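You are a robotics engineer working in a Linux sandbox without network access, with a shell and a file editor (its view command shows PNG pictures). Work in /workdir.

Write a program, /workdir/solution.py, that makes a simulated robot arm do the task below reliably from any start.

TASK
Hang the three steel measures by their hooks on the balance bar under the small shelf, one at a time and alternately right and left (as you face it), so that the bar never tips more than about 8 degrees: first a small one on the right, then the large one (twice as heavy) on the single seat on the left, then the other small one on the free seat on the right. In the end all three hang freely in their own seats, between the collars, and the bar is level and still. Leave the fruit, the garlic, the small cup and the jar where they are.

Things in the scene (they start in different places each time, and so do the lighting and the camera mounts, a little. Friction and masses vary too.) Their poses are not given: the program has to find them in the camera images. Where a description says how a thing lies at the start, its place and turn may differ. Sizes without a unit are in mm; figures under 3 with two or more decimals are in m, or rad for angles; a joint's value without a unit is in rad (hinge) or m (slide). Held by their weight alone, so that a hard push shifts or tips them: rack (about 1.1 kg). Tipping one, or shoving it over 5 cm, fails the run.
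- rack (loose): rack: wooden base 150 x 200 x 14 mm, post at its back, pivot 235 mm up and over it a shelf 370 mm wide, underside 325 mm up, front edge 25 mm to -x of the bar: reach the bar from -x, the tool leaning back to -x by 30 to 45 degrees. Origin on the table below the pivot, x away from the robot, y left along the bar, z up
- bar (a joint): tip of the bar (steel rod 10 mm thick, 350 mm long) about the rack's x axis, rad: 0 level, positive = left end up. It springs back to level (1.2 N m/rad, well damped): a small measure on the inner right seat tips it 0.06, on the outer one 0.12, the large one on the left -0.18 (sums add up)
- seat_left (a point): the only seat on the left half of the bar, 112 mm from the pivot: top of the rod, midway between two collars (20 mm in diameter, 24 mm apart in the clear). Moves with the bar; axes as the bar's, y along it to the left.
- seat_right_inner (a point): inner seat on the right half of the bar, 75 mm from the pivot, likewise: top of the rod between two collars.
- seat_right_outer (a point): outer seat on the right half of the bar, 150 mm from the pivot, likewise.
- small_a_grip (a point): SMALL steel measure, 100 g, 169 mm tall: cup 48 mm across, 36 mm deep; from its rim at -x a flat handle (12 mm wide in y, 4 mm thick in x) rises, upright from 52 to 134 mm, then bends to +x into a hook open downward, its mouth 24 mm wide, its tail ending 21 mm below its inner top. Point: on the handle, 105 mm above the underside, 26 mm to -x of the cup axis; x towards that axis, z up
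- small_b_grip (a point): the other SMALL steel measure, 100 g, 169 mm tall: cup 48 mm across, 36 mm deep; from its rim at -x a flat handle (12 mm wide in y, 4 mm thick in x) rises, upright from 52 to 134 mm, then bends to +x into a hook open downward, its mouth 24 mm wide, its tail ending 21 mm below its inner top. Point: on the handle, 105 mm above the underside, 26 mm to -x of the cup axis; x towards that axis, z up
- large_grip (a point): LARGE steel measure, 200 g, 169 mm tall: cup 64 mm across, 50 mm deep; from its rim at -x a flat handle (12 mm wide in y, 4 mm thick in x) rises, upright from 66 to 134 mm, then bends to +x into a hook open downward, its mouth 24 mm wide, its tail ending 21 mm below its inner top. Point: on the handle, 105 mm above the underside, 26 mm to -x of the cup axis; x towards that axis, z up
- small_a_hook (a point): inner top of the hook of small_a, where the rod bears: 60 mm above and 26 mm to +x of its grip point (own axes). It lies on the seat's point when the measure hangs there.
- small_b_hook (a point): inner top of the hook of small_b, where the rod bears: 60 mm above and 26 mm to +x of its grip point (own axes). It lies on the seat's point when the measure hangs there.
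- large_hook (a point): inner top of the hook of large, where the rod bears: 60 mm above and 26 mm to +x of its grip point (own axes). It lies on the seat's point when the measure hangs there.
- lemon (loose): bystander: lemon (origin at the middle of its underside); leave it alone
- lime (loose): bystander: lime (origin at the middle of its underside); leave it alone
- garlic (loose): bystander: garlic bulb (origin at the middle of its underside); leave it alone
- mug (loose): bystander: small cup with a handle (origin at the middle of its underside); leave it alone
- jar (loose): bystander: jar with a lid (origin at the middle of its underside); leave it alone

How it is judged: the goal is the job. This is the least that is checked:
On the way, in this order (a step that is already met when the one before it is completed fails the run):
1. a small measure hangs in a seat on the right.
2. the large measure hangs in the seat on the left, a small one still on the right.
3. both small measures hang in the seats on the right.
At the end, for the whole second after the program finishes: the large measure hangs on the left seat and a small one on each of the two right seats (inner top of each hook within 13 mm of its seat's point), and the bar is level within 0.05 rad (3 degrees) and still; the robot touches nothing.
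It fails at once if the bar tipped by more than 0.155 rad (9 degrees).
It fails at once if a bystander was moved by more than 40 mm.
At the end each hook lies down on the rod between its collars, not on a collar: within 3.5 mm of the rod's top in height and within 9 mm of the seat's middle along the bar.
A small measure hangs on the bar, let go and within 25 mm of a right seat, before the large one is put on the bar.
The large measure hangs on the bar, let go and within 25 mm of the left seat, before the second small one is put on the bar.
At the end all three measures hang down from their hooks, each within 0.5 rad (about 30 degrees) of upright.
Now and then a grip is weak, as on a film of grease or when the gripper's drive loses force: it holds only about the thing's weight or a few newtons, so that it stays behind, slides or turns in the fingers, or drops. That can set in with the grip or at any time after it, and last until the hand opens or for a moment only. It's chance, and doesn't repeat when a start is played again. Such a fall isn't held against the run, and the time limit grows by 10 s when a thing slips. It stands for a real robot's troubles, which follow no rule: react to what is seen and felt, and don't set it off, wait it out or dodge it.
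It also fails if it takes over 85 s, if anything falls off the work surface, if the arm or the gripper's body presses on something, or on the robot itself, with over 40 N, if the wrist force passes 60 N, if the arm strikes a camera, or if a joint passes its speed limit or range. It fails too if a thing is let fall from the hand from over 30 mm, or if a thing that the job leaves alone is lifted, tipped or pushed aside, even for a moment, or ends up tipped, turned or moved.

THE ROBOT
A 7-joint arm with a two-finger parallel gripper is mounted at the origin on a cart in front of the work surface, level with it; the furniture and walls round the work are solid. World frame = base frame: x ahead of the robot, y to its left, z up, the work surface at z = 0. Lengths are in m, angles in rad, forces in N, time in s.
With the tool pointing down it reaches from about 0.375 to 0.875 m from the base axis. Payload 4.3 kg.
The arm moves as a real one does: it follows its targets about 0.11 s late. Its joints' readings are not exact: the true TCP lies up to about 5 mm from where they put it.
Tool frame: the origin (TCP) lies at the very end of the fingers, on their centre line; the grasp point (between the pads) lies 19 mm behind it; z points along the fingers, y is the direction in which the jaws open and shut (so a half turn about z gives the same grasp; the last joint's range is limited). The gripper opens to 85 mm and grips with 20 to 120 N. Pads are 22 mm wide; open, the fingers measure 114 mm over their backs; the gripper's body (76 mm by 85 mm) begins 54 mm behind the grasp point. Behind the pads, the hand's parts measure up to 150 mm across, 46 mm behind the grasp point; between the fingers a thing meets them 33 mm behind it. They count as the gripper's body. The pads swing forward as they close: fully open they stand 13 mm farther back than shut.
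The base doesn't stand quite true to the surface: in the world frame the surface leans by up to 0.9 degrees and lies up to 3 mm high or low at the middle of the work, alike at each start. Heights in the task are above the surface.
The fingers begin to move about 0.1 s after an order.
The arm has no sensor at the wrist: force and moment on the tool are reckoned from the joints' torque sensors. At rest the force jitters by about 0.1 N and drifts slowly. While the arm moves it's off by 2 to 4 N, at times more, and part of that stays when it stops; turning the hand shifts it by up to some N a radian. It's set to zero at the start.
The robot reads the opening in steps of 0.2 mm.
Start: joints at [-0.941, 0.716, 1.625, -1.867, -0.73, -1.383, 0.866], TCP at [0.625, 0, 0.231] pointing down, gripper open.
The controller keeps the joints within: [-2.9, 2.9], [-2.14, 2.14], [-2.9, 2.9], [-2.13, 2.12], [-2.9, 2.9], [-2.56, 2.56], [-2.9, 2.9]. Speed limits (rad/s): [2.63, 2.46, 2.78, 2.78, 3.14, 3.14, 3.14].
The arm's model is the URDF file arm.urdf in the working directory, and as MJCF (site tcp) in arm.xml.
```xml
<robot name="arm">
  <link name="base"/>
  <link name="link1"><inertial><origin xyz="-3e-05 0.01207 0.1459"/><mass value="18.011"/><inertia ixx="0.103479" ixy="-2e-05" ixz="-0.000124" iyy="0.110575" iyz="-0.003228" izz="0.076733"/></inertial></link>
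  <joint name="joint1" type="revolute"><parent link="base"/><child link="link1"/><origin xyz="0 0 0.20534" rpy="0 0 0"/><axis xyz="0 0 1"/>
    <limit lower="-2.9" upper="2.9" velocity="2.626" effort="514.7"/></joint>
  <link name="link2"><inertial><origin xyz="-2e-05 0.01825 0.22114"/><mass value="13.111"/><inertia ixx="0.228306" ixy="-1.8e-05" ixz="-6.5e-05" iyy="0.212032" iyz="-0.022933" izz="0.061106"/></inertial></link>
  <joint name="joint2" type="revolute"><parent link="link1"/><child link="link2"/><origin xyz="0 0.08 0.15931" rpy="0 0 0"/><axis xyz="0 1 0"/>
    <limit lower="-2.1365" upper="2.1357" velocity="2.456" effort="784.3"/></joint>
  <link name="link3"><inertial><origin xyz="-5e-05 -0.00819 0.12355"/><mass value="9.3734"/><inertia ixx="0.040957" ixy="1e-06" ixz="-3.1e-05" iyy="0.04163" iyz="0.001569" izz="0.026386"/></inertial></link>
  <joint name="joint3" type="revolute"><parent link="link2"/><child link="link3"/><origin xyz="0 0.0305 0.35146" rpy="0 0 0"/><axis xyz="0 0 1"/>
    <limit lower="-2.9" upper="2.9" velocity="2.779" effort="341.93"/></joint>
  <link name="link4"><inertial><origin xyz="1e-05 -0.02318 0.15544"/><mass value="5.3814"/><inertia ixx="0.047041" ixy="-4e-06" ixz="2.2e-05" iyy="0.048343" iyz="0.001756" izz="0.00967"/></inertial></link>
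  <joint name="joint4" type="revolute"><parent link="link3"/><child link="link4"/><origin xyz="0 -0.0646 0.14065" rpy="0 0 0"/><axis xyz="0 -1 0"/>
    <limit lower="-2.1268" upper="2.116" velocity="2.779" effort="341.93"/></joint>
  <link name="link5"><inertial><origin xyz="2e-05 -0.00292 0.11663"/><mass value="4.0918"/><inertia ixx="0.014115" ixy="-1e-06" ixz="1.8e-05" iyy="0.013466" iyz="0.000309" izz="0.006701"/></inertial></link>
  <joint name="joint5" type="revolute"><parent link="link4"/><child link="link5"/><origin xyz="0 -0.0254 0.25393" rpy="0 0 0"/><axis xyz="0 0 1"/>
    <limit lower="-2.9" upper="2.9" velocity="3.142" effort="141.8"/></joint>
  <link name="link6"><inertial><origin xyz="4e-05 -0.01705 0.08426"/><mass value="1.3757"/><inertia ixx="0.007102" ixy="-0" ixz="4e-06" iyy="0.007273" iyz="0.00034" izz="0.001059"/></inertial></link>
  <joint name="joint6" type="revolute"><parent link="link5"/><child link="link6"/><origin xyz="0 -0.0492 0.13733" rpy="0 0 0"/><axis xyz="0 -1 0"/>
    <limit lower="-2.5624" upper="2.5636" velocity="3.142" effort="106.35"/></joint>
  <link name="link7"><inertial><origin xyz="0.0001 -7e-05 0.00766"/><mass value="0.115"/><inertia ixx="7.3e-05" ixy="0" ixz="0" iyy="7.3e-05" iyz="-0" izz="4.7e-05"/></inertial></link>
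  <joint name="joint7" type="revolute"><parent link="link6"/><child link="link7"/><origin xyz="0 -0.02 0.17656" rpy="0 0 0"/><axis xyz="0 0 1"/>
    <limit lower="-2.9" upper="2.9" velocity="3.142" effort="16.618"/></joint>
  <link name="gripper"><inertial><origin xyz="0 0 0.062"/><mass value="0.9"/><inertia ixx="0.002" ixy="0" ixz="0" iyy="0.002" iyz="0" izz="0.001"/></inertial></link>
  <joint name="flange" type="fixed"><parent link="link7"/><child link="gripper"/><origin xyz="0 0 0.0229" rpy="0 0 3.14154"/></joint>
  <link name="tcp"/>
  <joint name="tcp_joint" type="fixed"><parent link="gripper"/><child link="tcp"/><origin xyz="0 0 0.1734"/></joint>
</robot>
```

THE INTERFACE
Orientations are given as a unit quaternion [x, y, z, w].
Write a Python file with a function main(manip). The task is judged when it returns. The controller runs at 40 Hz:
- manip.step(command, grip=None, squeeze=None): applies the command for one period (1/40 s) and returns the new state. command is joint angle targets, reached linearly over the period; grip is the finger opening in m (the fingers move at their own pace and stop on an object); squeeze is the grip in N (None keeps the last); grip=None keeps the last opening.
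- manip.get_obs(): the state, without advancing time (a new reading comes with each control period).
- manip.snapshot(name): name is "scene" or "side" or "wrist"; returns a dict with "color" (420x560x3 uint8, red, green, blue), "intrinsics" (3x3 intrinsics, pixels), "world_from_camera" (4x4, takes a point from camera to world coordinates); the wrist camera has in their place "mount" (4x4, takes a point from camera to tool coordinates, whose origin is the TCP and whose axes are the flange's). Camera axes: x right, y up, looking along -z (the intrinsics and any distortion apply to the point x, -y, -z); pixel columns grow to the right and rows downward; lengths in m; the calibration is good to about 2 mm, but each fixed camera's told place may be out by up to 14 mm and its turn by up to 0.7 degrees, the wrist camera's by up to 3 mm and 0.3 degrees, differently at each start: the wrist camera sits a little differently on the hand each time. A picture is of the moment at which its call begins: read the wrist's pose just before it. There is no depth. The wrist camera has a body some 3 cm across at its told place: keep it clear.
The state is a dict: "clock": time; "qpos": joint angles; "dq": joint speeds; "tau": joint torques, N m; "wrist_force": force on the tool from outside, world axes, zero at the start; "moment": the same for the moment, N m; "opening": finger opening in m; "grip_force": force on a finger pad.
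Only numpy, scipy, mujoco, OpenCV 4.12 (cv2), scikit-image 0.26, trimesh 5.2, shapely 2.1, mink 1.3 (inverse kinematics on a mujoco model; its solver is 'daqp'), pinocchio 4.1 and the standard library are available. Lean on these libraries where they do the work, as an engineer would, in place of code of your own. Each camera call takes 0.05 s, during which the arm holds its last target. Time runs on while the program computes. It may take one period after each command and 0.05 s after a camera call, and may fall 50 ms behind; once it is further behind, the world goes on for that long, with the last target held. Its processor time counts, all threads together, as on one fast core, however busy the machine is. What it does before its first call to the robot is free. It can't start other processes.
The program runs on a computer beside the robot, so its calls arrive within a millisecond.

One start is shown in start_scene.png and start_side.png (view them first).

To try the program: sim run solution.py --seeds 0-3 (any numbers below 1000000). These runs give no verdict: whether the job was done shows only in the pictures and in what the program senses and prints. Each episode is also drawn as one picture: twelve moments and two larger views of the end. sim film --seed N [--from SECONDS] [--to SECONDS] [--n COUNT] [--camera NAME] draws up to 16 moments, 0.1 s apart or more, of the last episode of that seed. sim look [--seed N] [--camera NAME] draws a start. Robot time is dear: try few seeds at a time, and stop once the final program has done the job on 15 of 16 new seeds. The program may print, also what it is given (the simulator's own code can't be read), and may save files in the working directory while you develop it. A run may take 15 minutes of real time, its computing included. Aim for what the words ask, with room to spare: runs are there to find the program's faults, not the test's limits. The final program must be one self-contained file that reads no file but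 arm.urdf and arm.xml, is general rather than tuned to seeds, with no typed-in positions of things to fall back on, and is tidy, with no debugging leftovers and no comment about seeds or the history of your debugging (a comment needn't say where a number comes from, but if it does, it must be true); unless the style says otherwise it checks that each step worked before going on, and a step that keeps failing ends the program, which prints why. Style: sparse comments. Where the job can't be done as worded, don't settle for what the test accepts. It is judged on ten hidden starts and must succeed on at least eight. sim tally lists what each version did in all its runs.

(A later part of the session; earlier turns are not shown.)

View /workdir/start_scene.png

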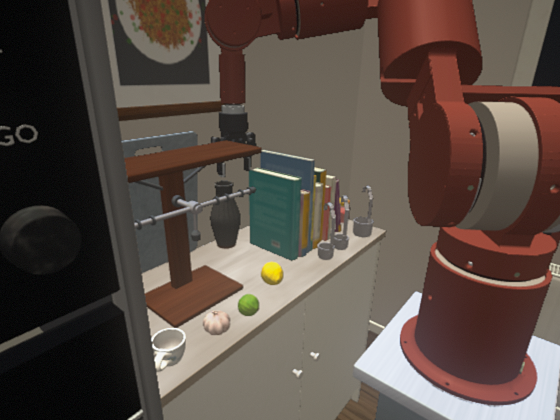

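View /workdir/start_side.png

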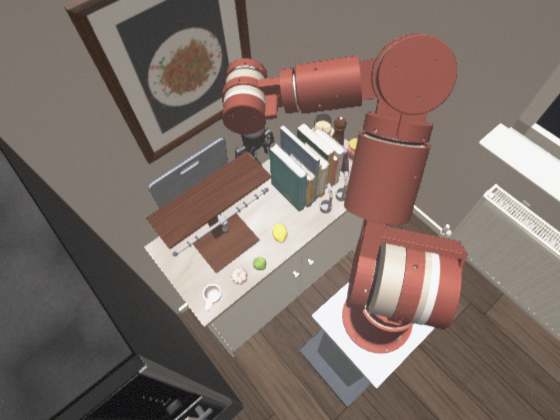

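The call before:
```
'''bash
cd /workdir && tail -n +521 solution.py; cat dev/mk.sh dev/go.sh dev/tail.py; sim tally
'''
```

```text
        T0, T1 = self.fk(q0), self.fk(q1)
        points = np.array([T0[:3, 3], *via, T1[:3, 3]])
        run = np.r_[0, np.cumsum(np.linalg.norm(np.diff(points, axis=0), axis=1) + 1e-6)]
        shares = np.arange(1, count) / count
        path = [q0]
        for s, T in zip(shares, between(T0, T1, shares)):
            T[:3, 3] = [np.interp(s * run[-1], run, column) for column in points.T]
            near = q0 + s * (q1 - q0)
            near[1:3] *= 1 - elbow_up * np.sin(np.pi * s) * np.array([1, 0.5])
            path.append(self.approach(T, near, turn_cost, 0.06, 3))
        return smoothed(np.array(path + [q1]))


def between(T0, T1, shares):
    poses = np.array([T0 + s * (T1 - T0) for s in shares])
    poses[:, :3, :3] = Slerp([0, 1], Rotation.from_matrix([T0[:3, :3], T1[:3, :3]]))(shares).as_matrix()
    return poses


def smoothed(path, width=0.8):
    padded = np.pad(path, ((5, 5), (0, 0)), mode="reflect", reflect_type="odd")
    return gaussian_filter1d(padded, width, axis=0)[5:-5]


def finely(path):
    steps = np.arange(0, len(path) - 1, 0.34)
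    return np.column_stack([np.interp(steps, np.arange(len(path)), joint) for joint in path.T])


# ---------------------------------------------------------------- robot

class Robot:
    def __init__(self, manip, planner):
        self.manip, self.planner = manip, planner
        self.state = manip.get_obs()
        self.q = np.array(self.state["qpos"])
        self.camera_offset = 0.0

    def step(self, **gripper):
        self.state = self.manip.step(self.q, **gripper)
        TRACE.append((self.q, self.state))  # DEV

    def wait(self, seconds, **gripper):
        for _ in range(round(seconds / DT)):
            self.step(**gripper)

    def settle(self, tolerance=0.003):
        for _ in range(40):
            self.step()
            if np.abs(self.state["dq"]).max() < 0.03 and np.abs(self.state["qpos"] - self.q).max() < tolerance:
                break

    def look(self, tolerance=0.01):
        self.settle(tolerance)
        self.state = self.manip.get_obs()
        shot = self.manip.snapshot("wrist")
        SHOTS.append((self.state, shot))  # DEV
        return View(shot, self.planner.fk(self.state["qpos"]), self.state["opening"], self.camera_offset)

    def follow(self, path, speed, guard=None):
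        """Run through a joint path from rest to rest; stop early and return False if the guard trips."""
        tips = np.array([self.planner.fk(q)[:3, 3] for q in path])
        legs = np.maximum(np.max(np.abs(np.diff(path, axis=0)) / (0.55 * SPEED_LIMITS), axis=1),
                          np.linalg.norm(np.diff(tips, axis=0), axis=1) / speed) + 1e-4
        knots = np.r_[0, np.cumsum(legs)]
        ramp = np.clip(knots[-1], 0.25, 0.55)
        t = np.arange(DT / 2, max(knots[-1], ramp) + ramp, DT)
        rate = np.sin(np.pi / 2 * np.clip(np.minimum(t, t[-1] + DT / 2 - t) / ramp, 0, 1)) ** 2
        for self.q in CubicSpline(knots, path, bc_type="natural")(np.cumsum(rate) / rate.sum() * knots[-1]):
            self.step()
            if guard and guard():
                return False
        return True


# ---------------------------------------------------------------- the job

# Close to its base the arm can lean the tool back only with the elbow swung out to one side.
ELBOW_LEFT = (0.4, 1.05, -1.25, -2.0, 1.65, -1.1, 1.7)
ELBOW_RIGHT = (2.0, -1.1, -1.3, -2.0, 1.7, 1.55, 1.3)
CHANGEOVER = (1.3, -0.05, -1.3, -1.85, 1.6, 0.1, 1.4)
SURVEY_LEFT = (0.6, 0.55, -1.35, -1.85, 1.0, -1.0, 2.0)
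SURVEY_RIGHT = (1.9, -0.8, -1.3, -1.8, 2.2, 1.4, 0.6)
HANGING_POSTURES = [(1.1, 0.85, -1.28, -2.05, 1.6, -0.6, 2.1), (1.55, 1.0, -1.3, -2.0, 1.7, -0.5, 2.4),
                    (0.6, 0.4, 0.1, -1.9, 2.35, 0.65, 1.4), (1.1, 0.45, -0.7, -2.0, 2.75, 0.4, 1.0),
                    (2.6, -1.05, -1.3, -2.0, 1.7, 1.6, 1.6), (2.8, -0.4, -1.8, -2.0, 2.1, 1.0, 1.6)]
TABLE_VIEWS = [((0.36, -0.33, 0.33), 0, 10), ((0.36, -0.18, 0.33), 0, 10), ((0.37, -0.02, 0.33), 0, 10)]
RACK_VIEWS = [((0.37, 0.08, 0.41), 0.35, 32), ((0.37, 0.19, 0.40), 0.3, 33)]

OPEN, SQUEEZE = 0.034, 70
MIN_GAP = 0.006
# Lean of the hand at the bar and its turn from square, the preferred first.
HANGING_STYLES = [(31, 0), (34, 0), (30, 0), (30, 0.1), (30, -0.1), *product((28, 26), (0, 0.1, -0.1)), (24, 0)]
LOOKOUTS = [(-0.125, 0.125, 31), (-0.12, 0.15, 27), (-0.11, 0.17, 23)]
# Twist against the handle, lean and extra height of a grasp, the preferred first.
GRASP_STYLES = list(product((0, 0.15, -0.15, 0.3, -0.3), (27, 25, 23, 21, 30, 19, 33, 17, 36, 15, 13), (0, 0.012)))
EXITS = [[(-0.006, 0, 0.075)], [(-0.02, 0, 0.03), (-0.035, 0, 0.075)], [(-0.04, 0, 0.015), (-0.06, 0, 0.075)],
         [(-0.02, -0.008, 0.02), (-0.05, -0.015, 0.035), (-0.075, -0.02, 0.075)]]
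CARRY_X, CARRY_Z = 0.375, 0.32
# Where the rod's axis is, in the measure's frame, before and as it passes under the hook's mouth.
ROD_AHEAD, ROD_BELOW = np.array([0.028, 0, 0.124]), np.array([0.0, 0, 0.134])
ATTEMPTS = 4
SEEN, SURE = 0.42, 0.55
NEAR_STANDING = (0.006, 0.006, 0.004, 0.008, 0.008, 0.06)


class Mishap(Exception):
    """Something went wrong that another attempt may mend."""


class Job:
    def __init__(self, manip):
        self.large = Measure("large measure", 0.032, 0.050, 0.2)
        self.smalls = [Measure(f"small measure {n}", 0.024, 0.036, 0.1) for n in (1, 2)]
        self.measures = [self.large, *self.smalls]
        self.planner = Planner(self.measures)
        self.robot = Robot(manip, self.planner)
        self.planner.put("scene camera", np.array(manip.snapshot("scene")["world_from_camera"]))
        self.bar = self.rack = self.level = self.grip = None

    def run(self):
        self.survey()
        for measure, seat in self.plan_order():
            self.transfer(measure, seat)
        self.check_balance()

    # ------------------------------------------------------------ looking

    def survey(self):
        robot, planner = self.robot, self.planner
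        robot.wait(0.3, grip=OPEN, squeeze=SQUEEZE)
        start = planner.fk(robot.q)
        # The hand starts between the shelf's end and the books.
        rise = planner.trace(robot.q, [shifted(start, (0, -0.025, 0.015)), shifted(start, (-0.02, -0.028, 0.19))], 0.02)
        q = planner.ik(hand_pose(*TABLE_VIEWS[0]), SURVEY_LEFT)
        robot.follow(smoothed(rise), 0.25)
        robot.follow(planner.sweep(robot.q, q, [(0.40, -0.25, 0.42)], turn_cost=0), 0.5)
        robot.camera_offset = find_camera_offset(robot.look(), robot.state["opening"])
        self.find_measures(self.measures)
        views = self.look_from(RACK_VIEWS)
        if lemon := find_lemon(views[0]):
            planner.put("lemon", pose(lemon))
        log("lemon", lemon)  # DEV
        base, share = find_rack(views)
        log("base", desc(base), share)  # DEV
        if share < 0.4:
            raise Failure("the rack's base was not found")
        bar, share = find_bar(views, base @ pose(PIVOT_HEIGHT * Z), (0.008, 0.008, 0.008, 0.02, 1e-4, 0.02))
        log("bar", desc(bar), share, "rel", desc(inv(base) @ bar))  # DEV
        draw(views[0], [(bar_outline, bar), (base_outline, base)]); draw(views[1], [(bar_outline, bar), (base_outline, base)])  # DEV
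        if share < 0.45:
            raise Failure("the bar was not found")
        self.set_bar(bar)
        self.level = angles(bar)[2]

    def look_from(self, places):
        views = []
        for place in places:
            self.travel(self.planner.ik(hand_pose(*place), SURVEY_LEFT if self.robot.q[5] < 0 else SURVEY_RIGHT))
            views.append(self.robot.look())
        return views

    def find_measures(self, wanted):
        views = self.look_from(TABLE_VIEWS)
        taken = [m.pose[:3, 3] for m in self.measures if m not in wanted and m.seat is None]
        for kind in ([self.large], self.smalls):
            group = [m for m in kind if m in wanted]
            poses = find_standing(views, group[0], len(group), taken) if group else []
            if len(poses) < len(group):
                raise Failure(f"the {group[-1].name} is not to be seen standing on the counter")
            for measure, T in zip(group, poses):
                measure.pose = T
                taken.append(T[:3, 3])

    def set_bar(self, bar):
        self.bar, self.rack = bar, pose(bar[:3, 3], angles(bar)[0])
        self.planner.put("bar", self.bar)
        self.planner.put("rack", self.rack)
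        for measure in self.measures:
            if measure.seat:
                measure.pose = self.hanging_pose(measure.seat)

    def note_hung(self, measure, seat):
        """Move a measure to its seat in the model; returns how far that should tip the bar."""
        measure.seat = seat
        tilt = -measure.weight * SEATS[seat] / BAR_STIFFNESS
        self.set_bar(self.bar @ pose(roll=tilt))
        return tilt

    def hanging_pose(self, seat, swing=-0.02):
        rod = apply(self.bar, SEATS[seat] * Y)
        return pose(rod, angles(self.rack)[0], swing) @ pose(-ARCH_CENTRE - (ARCH_RADIUS - ROD_RADIUS) * Z)

    def update_bar(self, view, expected):
        for measure in self.measures:
            if measure.seat:
                view = view.without(measure, measure.pose)
        bar, share = find_bar([view], expected, (0.005, 0.005, 0.005, 0.03, 1e-4, 0.008))
        log("bar", desc(bar), round(share, 2), "rel", desc(inv(expected) @ bar))  # DEV
        draw(view, [(bar_outline, bar)])  # DEV
        if share < 0.45:
            raise Failure("the bar is not where it was")
        self.set_bar(bar)

    def see_standing(self, measure):
        view = self.robot.look()
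        seen, share = fit([view], measure.outline, measure.pose, NEAR_STANDING, (7, 5, 3, 2, 2))
        if share < SURE:
            shifts = np.arange(-0.016, 0.017, 0.004)
            guesses = [measure.pose @ pose((x, y, 0), yaw) for x, y, yaw in product(shifts, shifts, (-0.2, 0, 0.2))]
            seen, share = search([view], measure.outline, guesses, NEAR_STANDING)
        log("pregrasp", desc(seen), round(share, 2), "rel", desc(inv(measure.pose) @ seen)); draw(view, [(measure.outline, seen)])  # DEV
        if share < SEEN:
            measure.pose = None
            raise Mishap("it is not where it was")
        measure.pose = seen

    def see_held(self, measure):
        """Take a picture and bring the grip up to date; returns the picture and how far the measure has moved."""
        view = self.robot.look()
        if self.hand_is_empty():
            raise Mishap("it fell out of the hand")
        seen, share = find_in_hand(view, measure, self.grip, (0,))
        if share < SURE:
            seen, share = find_in_hand(view, measure, self.grip, np.arange(0, 0.05, 0.004),
                                       turns=np.arange(-0.24, 0.6, 0.03))
        if share < SEEN:
            raise Mishap("it is not to be seen in the hand")
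        ends = np.array([0 * Z, ARCH_CENTRE])
        moved = np.linalg.norm(apply(seen, ends) - apply(self.grip, ends), axis=1).max()
        self.grip = seen
        return view.without(measure, view.tcp @ seen), moved

    def see_hanging(self, view, measure):
        """The swing of a hung measure and its hook's offset from the seat, in the bar's frame."""
        guesses = [self.hanging_pose(measure.seat, swing) for swing in np.arange(-0.4, 0.35, 0.02)]
        seen, share = search([view], measure.outline, guesses, (0.003, 0.005, 0.003, 0.04, 0.05, 0.1), ARCH_CENTRE)
        offset = apply(inv(self.bar) @ seen, ARCH_CENTRE + ARCH_RADIUS * Z) - (0, SEATS[measure.seat], ROD_RADIUS)
        log("hung", measure.seat, offset, angles(inv(self.rack) @ seen), round(share, 2)); draw(view, [(measure.outline, seen)])  # DEV
        if share < SEEN:
            raise Failure(f"the {measure.name} is not to be seen hanging in the {measure.seat} seat")
        return angles(inv(self.rack) @ seen)[1], offset

    def hand_is_empty(self):
        return self.robot.state["opening"] < 0.006

    def grip_is_weak(self):
        return self.robot.state["grip_force"] < SQUEEZE / 2

    # ------------------------------------------------------------ planning

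    def routes(self, q0, q1, direct):
        planner = self.planner
        ends = [planner.fk(q)[:3, 3] for q in (q0, q1)]
        if q0[5] * q1[5] < 0:
            for z in (0.36, 0.44):
                high = [planner.approach(hand_pose((0.37, p[1], z), 0, 18), q, 0.1, 0.04, 6)
                        for p, q in zip(ends, (q0, q1))]
                yield smoothed(np.vstack([planner.sweep(q0, high[0], count=5)[:-1],
                                          np.linspace(high[0], CHANGEOVER, 10)[:-1],
                                          np.linspace(CHANGEOVER, high[1], 10)[:-1],
                                          planner.sweep(high[1], q1, count=5)]), 1.2)
            return
        lanes = [(CARRY_X, CARRY_Z), (CARRY_X - 0.02, CARRY_Z + 0.03), (CARRY_X + 0.015, CARRY_Z + 0.06)]
        for lane, elbow_up in product([None] * direct + lanes, (0, 0.35, 0.6)):
            via = [(min(lane[0], p[0]), p[1], max(lane[1], p[2])) for p in ends] if lane else []
            yield planner.sweep(q0, q1, via, elbow_up=elbow_up)

    def route(self, q0, q1, measure=None, grip=None):
        """A clear path between two places; a held measure goes by the lane along the counter's front."""
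        paths = self.routes(q0, q1, direct=grip is None)
        return next((path for path in paths if self.is_clear(path, measure, grip)), None)

    def is_clear(self, path, measure, grip):
        """Whether a path has no jumps and keeps the usual gap, or at least the gap that its ends have."""
        if np.abs(np.diff(path, axis=0)).max() > 0.35:
            return False
        needed = np.clip(self.planner.clearance(path[[0, -1]], measure, grip) - 0.001, -0.002, MIN_GAP)
        return self.planner.clearance(finely(path), measure, grip) > needed

    def travel(self, q):
        if q is not None and np.abs(q - self.robot.q).max() < 0.01:
            return
        path = None if q is None else self.route(self.robot.q, q)
        if path is None:
            raise Failure("found no clear way for the empty hand")
        self.robot.follow(path, 0.5)

    def plan_pick(self, measure, posture, style):
        """Paths down to the grasp and up from it, and the measure's pose in the hand."""
        planner = self.planner
        twist, lean, higher = style
        T = measure.pose @ hand_pose(GRIP_POINT + higher * Z, twist, lean)
        q = planner.ik(T, posture)
        if q is None or planner.clearance([q], measure) < MIN_GAP:
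            return None
        down = planner.trace(q, [T @ pose(-0.085 * Z)], 0.012)
        if down is None or planner.clearance(down, measure) < MIN_GAP:
            return None
        grip = inv(T) @ measure.pose
        for exit_ in EXITS:
            up = planner.trace(q, [shifted(T, offset) for offset in (0.012 * Z, *exit_)], 0.012)
            if up is not None and planner.clearance(up[-1:], measure, grip) > 0 and self.is_clear(up, measure, grip):
                return dict(style=style, down=down[::-1], up=up, grip=grip)
        return None

    def plan_picks(self, measure, posture):
        return filter(None, (self.plan_pick(measure, posture, style) for style in GRASP_STYLES))

    def plan_hang(self, measure, seat, grip, posture, style):
        """Paths from just ahead of the rod onto it, and away again."""
        planner = self.planner
        lean, skew = style
        rod = apply(self.bar, SEATS[seat] * Y)
        twist = angles(hand_pose(rod, 0, lean) @ grip)[0]
        hand = hand_pose(rod, angles(self.rack)[0] + skew - twist, lean)

        def meeting(point, place):
            return shifted(hand, place - apply(hand @ grip, point))

        # The hand follows the bar most of the way down and never presses on it.
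        sag = 0.85 * measure.weight * SEATS[seat] ** 2 / BAR_STIFFNESS
        seated = meeting(ARCH_CENTRE, rod - (ARCH_RADIUS - ROD_RADIUS + sag) * Z)
        q = planner.ik(seated, posture)
        if q is None:
            return None
        onto = planner.trace(q, [meeting(ARCH_CENTRE, rod), meeting(ROD_BELOW, rod), meeting(ROD_AHEAD, rod)], 0.005)
        away = planner.trace(q, [seated @ pose(-0.07 * Z)], 0.012)
        if onto is None or away is None or planner.clearance(np.vstack([onto, away]), measure) < MIN_GAP / 2:
            return None
        return dict(style=style, onto=smoothed(onto[::-1]), away=away)

    def plan_lookout(self, measure, seat, grip, q):
        """A place above and before the seat from which the camera sees the bar past the held measure."""
        for (x, z, lean), yaw in product(LOOKOUTS, (0, 0.2, -0.15, 0.35)):
            lookout = self.planner.ik(self.rack @ hand_pose((x, 0.7 * SEATS[seat] - 0.1 * yaw, z), yaw, lean), q)
            if lookout is not None and self.is_clear(self.planner.sweep(lookout, q, count=10), measure, grip):
                return lookout
        return None

    def plan_transfer(self, measure, seat):
        """Pick, hang and lookout, all with the elbow on one side; None if there is no such plan."""
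        picks = {}
        nominal = inv(hand_pose(GRIP_POINT, 0, 25))
        for style, posture in product(HANGING_STYLES, HANGING_POSTURES):
            rough = self.plan_hang(measure, seat, nominal, posture, style)
            if rough is None:
                continue
            side = ELBOW_LEFT if rough["onto"][0, 5] < 0 else ELBOW_RIGHT
            if side not in picks:
                picks[side] = list(islice(self.plan_picks(measure, side), 3))
            for pick in picks[side]:
                hang = self.plan_hang(measure, seat, pick["grip"], rough["onto"][-1], style)
                lookout = self.plan_lookout(measure, seat, pick["grip"], hang["onto"][0]) if hang else None
                if lookout is None or lookout[5] * side[5] < 0:
                    log("  no", "lookout" if hang else "hang")  # DEV
                    continue
                if self.route(pick["up"][-1], lookout, measure, pick["grip"]) is not None:
                    log("plan", measure.name, seat, "pick", pick["style"], pick["down"][-1].round(2), "hang", style, hang["onto"][-1].round(2))  # DEV
                    return pick, hang, lookout
        log("  picks", {k[0]: len(v) for k, v in picks.items()})  # DEV
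        return None

    def plan_order(self):
        """Which small measure and which right seat come first, so that all three transfers can be planned."""
        smalls = sorted(self.smalls, key=lambda measure: -measure.pose[1, 3])
        bar, places = self.bar, [measure.pose for measure in self.measures]
        # The outer seat first is the gentler order: it leaves the large measure half as far to tip the bar.
        for seats, (first, last) in product(permutations(("outer right", "inner right")), permutations(smalls)):
            order = [(first, seats[0]), (self.large, "left"), (last, seats[1])]
            for measure, seat in order:
                if (plan := self.plan_transfer(measure, seat)) is None:
                    break
                self.note_hung(measure, seat)
            for measure, place in zip(self.measures, places):
                measure.pose, measure.seat = place, None
            self.set_bar(bar)
            if plan:
                return order
        raise Failure("the arm can't bring all three measures to the bar from where they stand")

    # ------------------------------------------------------------ doing

    def transfer(self, measure, seat):
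        for _ in range(ATTEMPTS):
            if (plan := self.plan_transfer(measure, seat)) is None:
                raise Failure(f"the arm can't take the {measure.name} to the {seat} seat")
            pick, hang, lookout = plan
            try:
                pick = self.grasp(measure, pick)
                self.carry(measure, pick, lookout)
                self.hang(measure, seat, hang, lookout)
                return self.check_hung(measure, seat)
            except Mishap as mishap:
                print(f"{measure.name}: {mishap}; trying again")
                log("mishap")  # DEV
                self.recover(measure, pick)
        raise Failure(f"the {measure.name} could not be hung in {ATTEMPTS} attempts")

    def grasp(self, measure, pick):
        robot = self.robot
        self.travel(pick["down"][0])
        self.see_standing(measure)
        twist, lean, higher = pick["style"]
        styles = [(twist, lean + change, higher) for change in (0, -1, 1, -2, -3)]
        pick = next(filter(None, (self.plan_pick(measure, pick["down"][-1], style) for style in styles)), None)
        if pick is None:
            raise Mishap("the planned grasp is out of reach")
        robot.follow(smoothed(np.vstack([robot.q, pick["down"][2:]])), 0.15)
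        robot.settle()
        robot.wait(0.35, grip=0.0)
        view = robot.look()
        self.grip = inv(view.tcp) @ measure.pose
        seen, share = find_in_hand(view, measure, self.grip, (0,), np.arange(-0.005, 0.0051, 0.001))
        if share < SEEN or not 0.008 < robot.state["opening"] < 0.014:
            raise Mishap("the fingers missed the handle")
        self.grip = seen
        return pick

    def carry(self, measure, pick, lookout):
        robot = self.robot
        way = self.route(pick["up"][-1], lookout, measure, self.grip)
        if way is None:
            raise Mishap("the way to the bar is blocked")
        held = not self.grip_is_weak() and robot.follow(pick["up"][:3], 0.08, self.grip_is_weak)
        if not held or self.see_held(measure)[1] > 0.003:
            raise Mishap("the grip is weak")

        def trouble():
            low = (self.planner.fk(robot.q) @ self.grip)[2, 3] < measure.pose[2, 3] + 0.075
            return self.hand_is_empty() or (low and self.grip_is_weak())

        if not robot.follow(smoothed(np.vstack([pick["up"][2:-1], way])), 0.4, trouble):
            raise Mishap("the grip gave way")

    def hang(self, measure, seat, hang, lookout):
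        robot, planner = self.robot, self.planner
        self.update_bar(self.see_held(measure)[0], self.bar)
        for _ in range(3):
            plans = (self.plan_hang(measure, seat, self.grip, hang["onto"][-1], style) for style in HANGING_STYLES)
            hang = next(filter(None, plans), None)
            path = hang and planner.sweep(robot.q, hang["onto"][0], count=10)
            if hang is None or not self.is_clear(path, measure, self.grip):
                break
            robot.follow(path, 0.3)
            if self.see_held(measure)[1] < 0.003:
                robot.settle()
                if not robot.follow(hang["onto"], 0.07, self.pushes(8)):
                    raise Failure(f"the {measure.name} ran into the rack")
                robot.settle()
                robot.wait(0.45, grip=OPEN)
                self.grip = None
                back = planner.sweep(hang["away"][-1], lookout, count=8)
                robot.follow(smoothed(np.vstack([hang["away"][:-1], back])), 0.3)
                return
        raise Mishap("it has slid in the fingers")

    def pushes(self, limit):
        """A guard that trips when the force on the tool departs from its present reading."""
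        rest = np.array(self.robot.state["wrist_force"])
        return lambda: np.linalg.norm(self.robot.state["wrist_force"] - rest) > limit

    def check_hung(self, measure, seat):
        before = self.bar
        tilt = self.note_hung(measure, seat)
        view = self.robot.look()
        self.update_bar(view, self.bar)
        if not 0.5 < angles(inv(before) @ self.bar)[2] / tilt < 1.6:
            raise Failure(f"the bar did not tip under the {measure.name}")
        offset = self.see_hanging(view, measure)[1]
        if abs(offset[1]) > 0.009 or abs(offset[2]) > 0.006:
            raise Failure(f"the hook of the {measure.name} is not down between the collars of the {seat} seat")

    def check_balance(self):
        self.robot.wait(1.0)
        self.update_bar(self.robot.look(), self.bar)
        if abs(angles(self.bar)[2] - self.level) > 0.05:
            raise Failure("all three measures hang, but the bar is not level")

    def recover(self, measure, pick):
        """Stand the measure back in its place if it is still in the hand, otherwise look for it."""
        robot, planner = self.robot, self.planner
        robot.wait(0.15)
        if self.grip is not None:
            if not self.hand_is_empty():
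                self.put_down(measure, pick)
            if self.hand_is_empty():
                measure.pose = None
            robot.wait(0.4, grip=OPEN)
            self.grip = None
            back = planner.trace(robot.q, [planner.fk(robot.q) @ pose(-0.085 * Z)], 0.012)
            if back is not None:
                robot.follow(back, 0.2)
        if measure.pose is None:
            self.find_measures([measure])

    def put_down(self, measure, pick):
        robot, planner = self.robot, self.planner

        def doubt():
            try:
                self.see_held(measure)
                return 0.005
            except Mishap:
                return 0.05

        creep = doubt()
        if np.linalg.norm(planner.fk(robot.q)[:2, 3] - planner.fk(pick["up"][-1])[:2, 3]) > 0.03:
            way = self.route(robot.q, pick["up"][-1], measure, self.grip)
            if way is None:
                raise Failure(f"found no way back with the slipping {measure.name}")
            robot.follow(way, 0.4, self.hand_is_empty)
            creep = doubt()
        if self.hand_is_empty():
            return
        now = planner.fk(robot.q) @ self.grip
        yaw, pitch, roll = angles(now)
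        if now[2, 3] - measure.pose[2, 3] < measure.foot * abs(np.sin(pitch)) + 0.004:
            return
        for tilt, turn in product((0, 0.5, 1), (0, 0.4, -0.4, 0.8, -0.8)):
            # The arm is stiff: it stops just short of the counter and lets go.
            spot = measure.pose[:3, 3] + (measure.foot * abs(np.sin(tilt * pitch)) + 0.002) * Z
            landed = pose(spot, yaw + turn, tilt * pitch, roll) @ inv(self.grip)
            near = planner.trace(robot.q, [shifted(landed, np.clip(now[2, 3] - spot[2], 0, creep) * Z)])
            last = None if near is None else planner.trace(near[-1], [landed])
            if last is not None and planner.clearance(near, measure, self.grip) > -0.002:
                robot.follow(near, 0.15)
                robot.settle()
                if not robot.follow(last, 0.012, self.pushes(5)):
                    robot.q = np.array(robot.state["qpos"])
                robot.settle()
                measure.pose = pose(measure.pose[:3, 3], yaw + turn)
                return
        raise Failure(f"found no way to put the slipping {measure.name} down")


def main(manip):
    global MANIP; MANIP = manip  # DEV
    try:
        Job(manip).run()
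        print("All three measures hang in their seats and the bar is level.")
    except Failure as failure:
        print("Stopped:", failure)
    finally: dump()  # DEV
cat /workdir/solution.py /workdir/dev/tail.py > /workdir/dev/run.py
cd /workdir; sim run dev/run.py --seeds $1 > dev/log_$1.txt 2>&1
grep -v -E "pads|base|lemon|  no |picks" dev/log_$1.txt | awk '/in hand/{ if ($4!=1 || $NF<0.62) print; next} {print}' | cut -c1-210

import pickle,os,time
np.set_printoptions(precision=4,suppress=True,linewidth=200)
TRACE=[];SHOTS=[];DRAW=[];MANIP=None
def desc(T):return np.r_[T[:3,3],angles(T)].round(4)
def log(*a):print('%5.1f'%(MANIP.get_obs()['clock'] if MANIP else 0),*a)
def draw(view,items):DRAW.append((MANIP.get_obs()['clock'],view,view.free.copy(),[(view.project(apply(T,f(apply(inv(T),view.eye))[:,:3]))) for f,T in items]))
def dump():
    log('end')
    w=[round(s['clock'],2) for _,s in TRACE if s['opening']<.0125 and s['grip_force']<40];runs=[]
    for t in w:
        if runs and t-runs[-1][1]<.3:runs[-1][1]=t
        else:runs.append([t,t])
    print('low force',[r for r in runs if r[1]>r[0]])
    n=len([f for f in os.listdir('dev/ep')])
    pickle.dump(dict(trace=TRACE,shots=SHOTS,draw=[(t,np.uint8(v.image),fr,p) for t,v,fr,p in DRAW]),open(f'dev/ep/{n}.pkl','wb'));print('saved',n)
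version 1, dev/p0.py: 1 runs, on seeds 0; peak wrist force 0 N, highest fall 0 mm, largest shift of a thing to be left alone 0 mm
version 2, dev/run1.py: 4 runs, on seeds 0,7,10,15; peak wrist force 3 N, highest fall 0 mm, largest shift of a thing to be left alone 0 mm
version 3, dev/run.py: 1 runs, on seeds 15; peak wrist force 4 N, highest fall 0 mm, largest shift of a thing to be left alone 0 mm
version 4, dev/run.py: 1 runs, on seeds 15; peak wrist force 3 N, highest fall 0 mm, largest shift of a thing to be left alone 0 mm
version 5, dev/run.py: 1 runs, on seeds 15; peak wrist force 68 N, highest fall 0 mm, largest shift of a thing to be left alone 0 mm
version 6, dev/run.py: 1 runs, on seeds 15; peak wrist force 17 N, highest fall 0 mm, largest shift of a thing to be left alone 0 mm
version 7, dev/run.py: 4 runs, on seeds 3,10,12,14; peak wrist force 13 N, highest fall 1 mm, largest shift of a thing to be left alone 0 mm
The program as it stands hasn't run.
```

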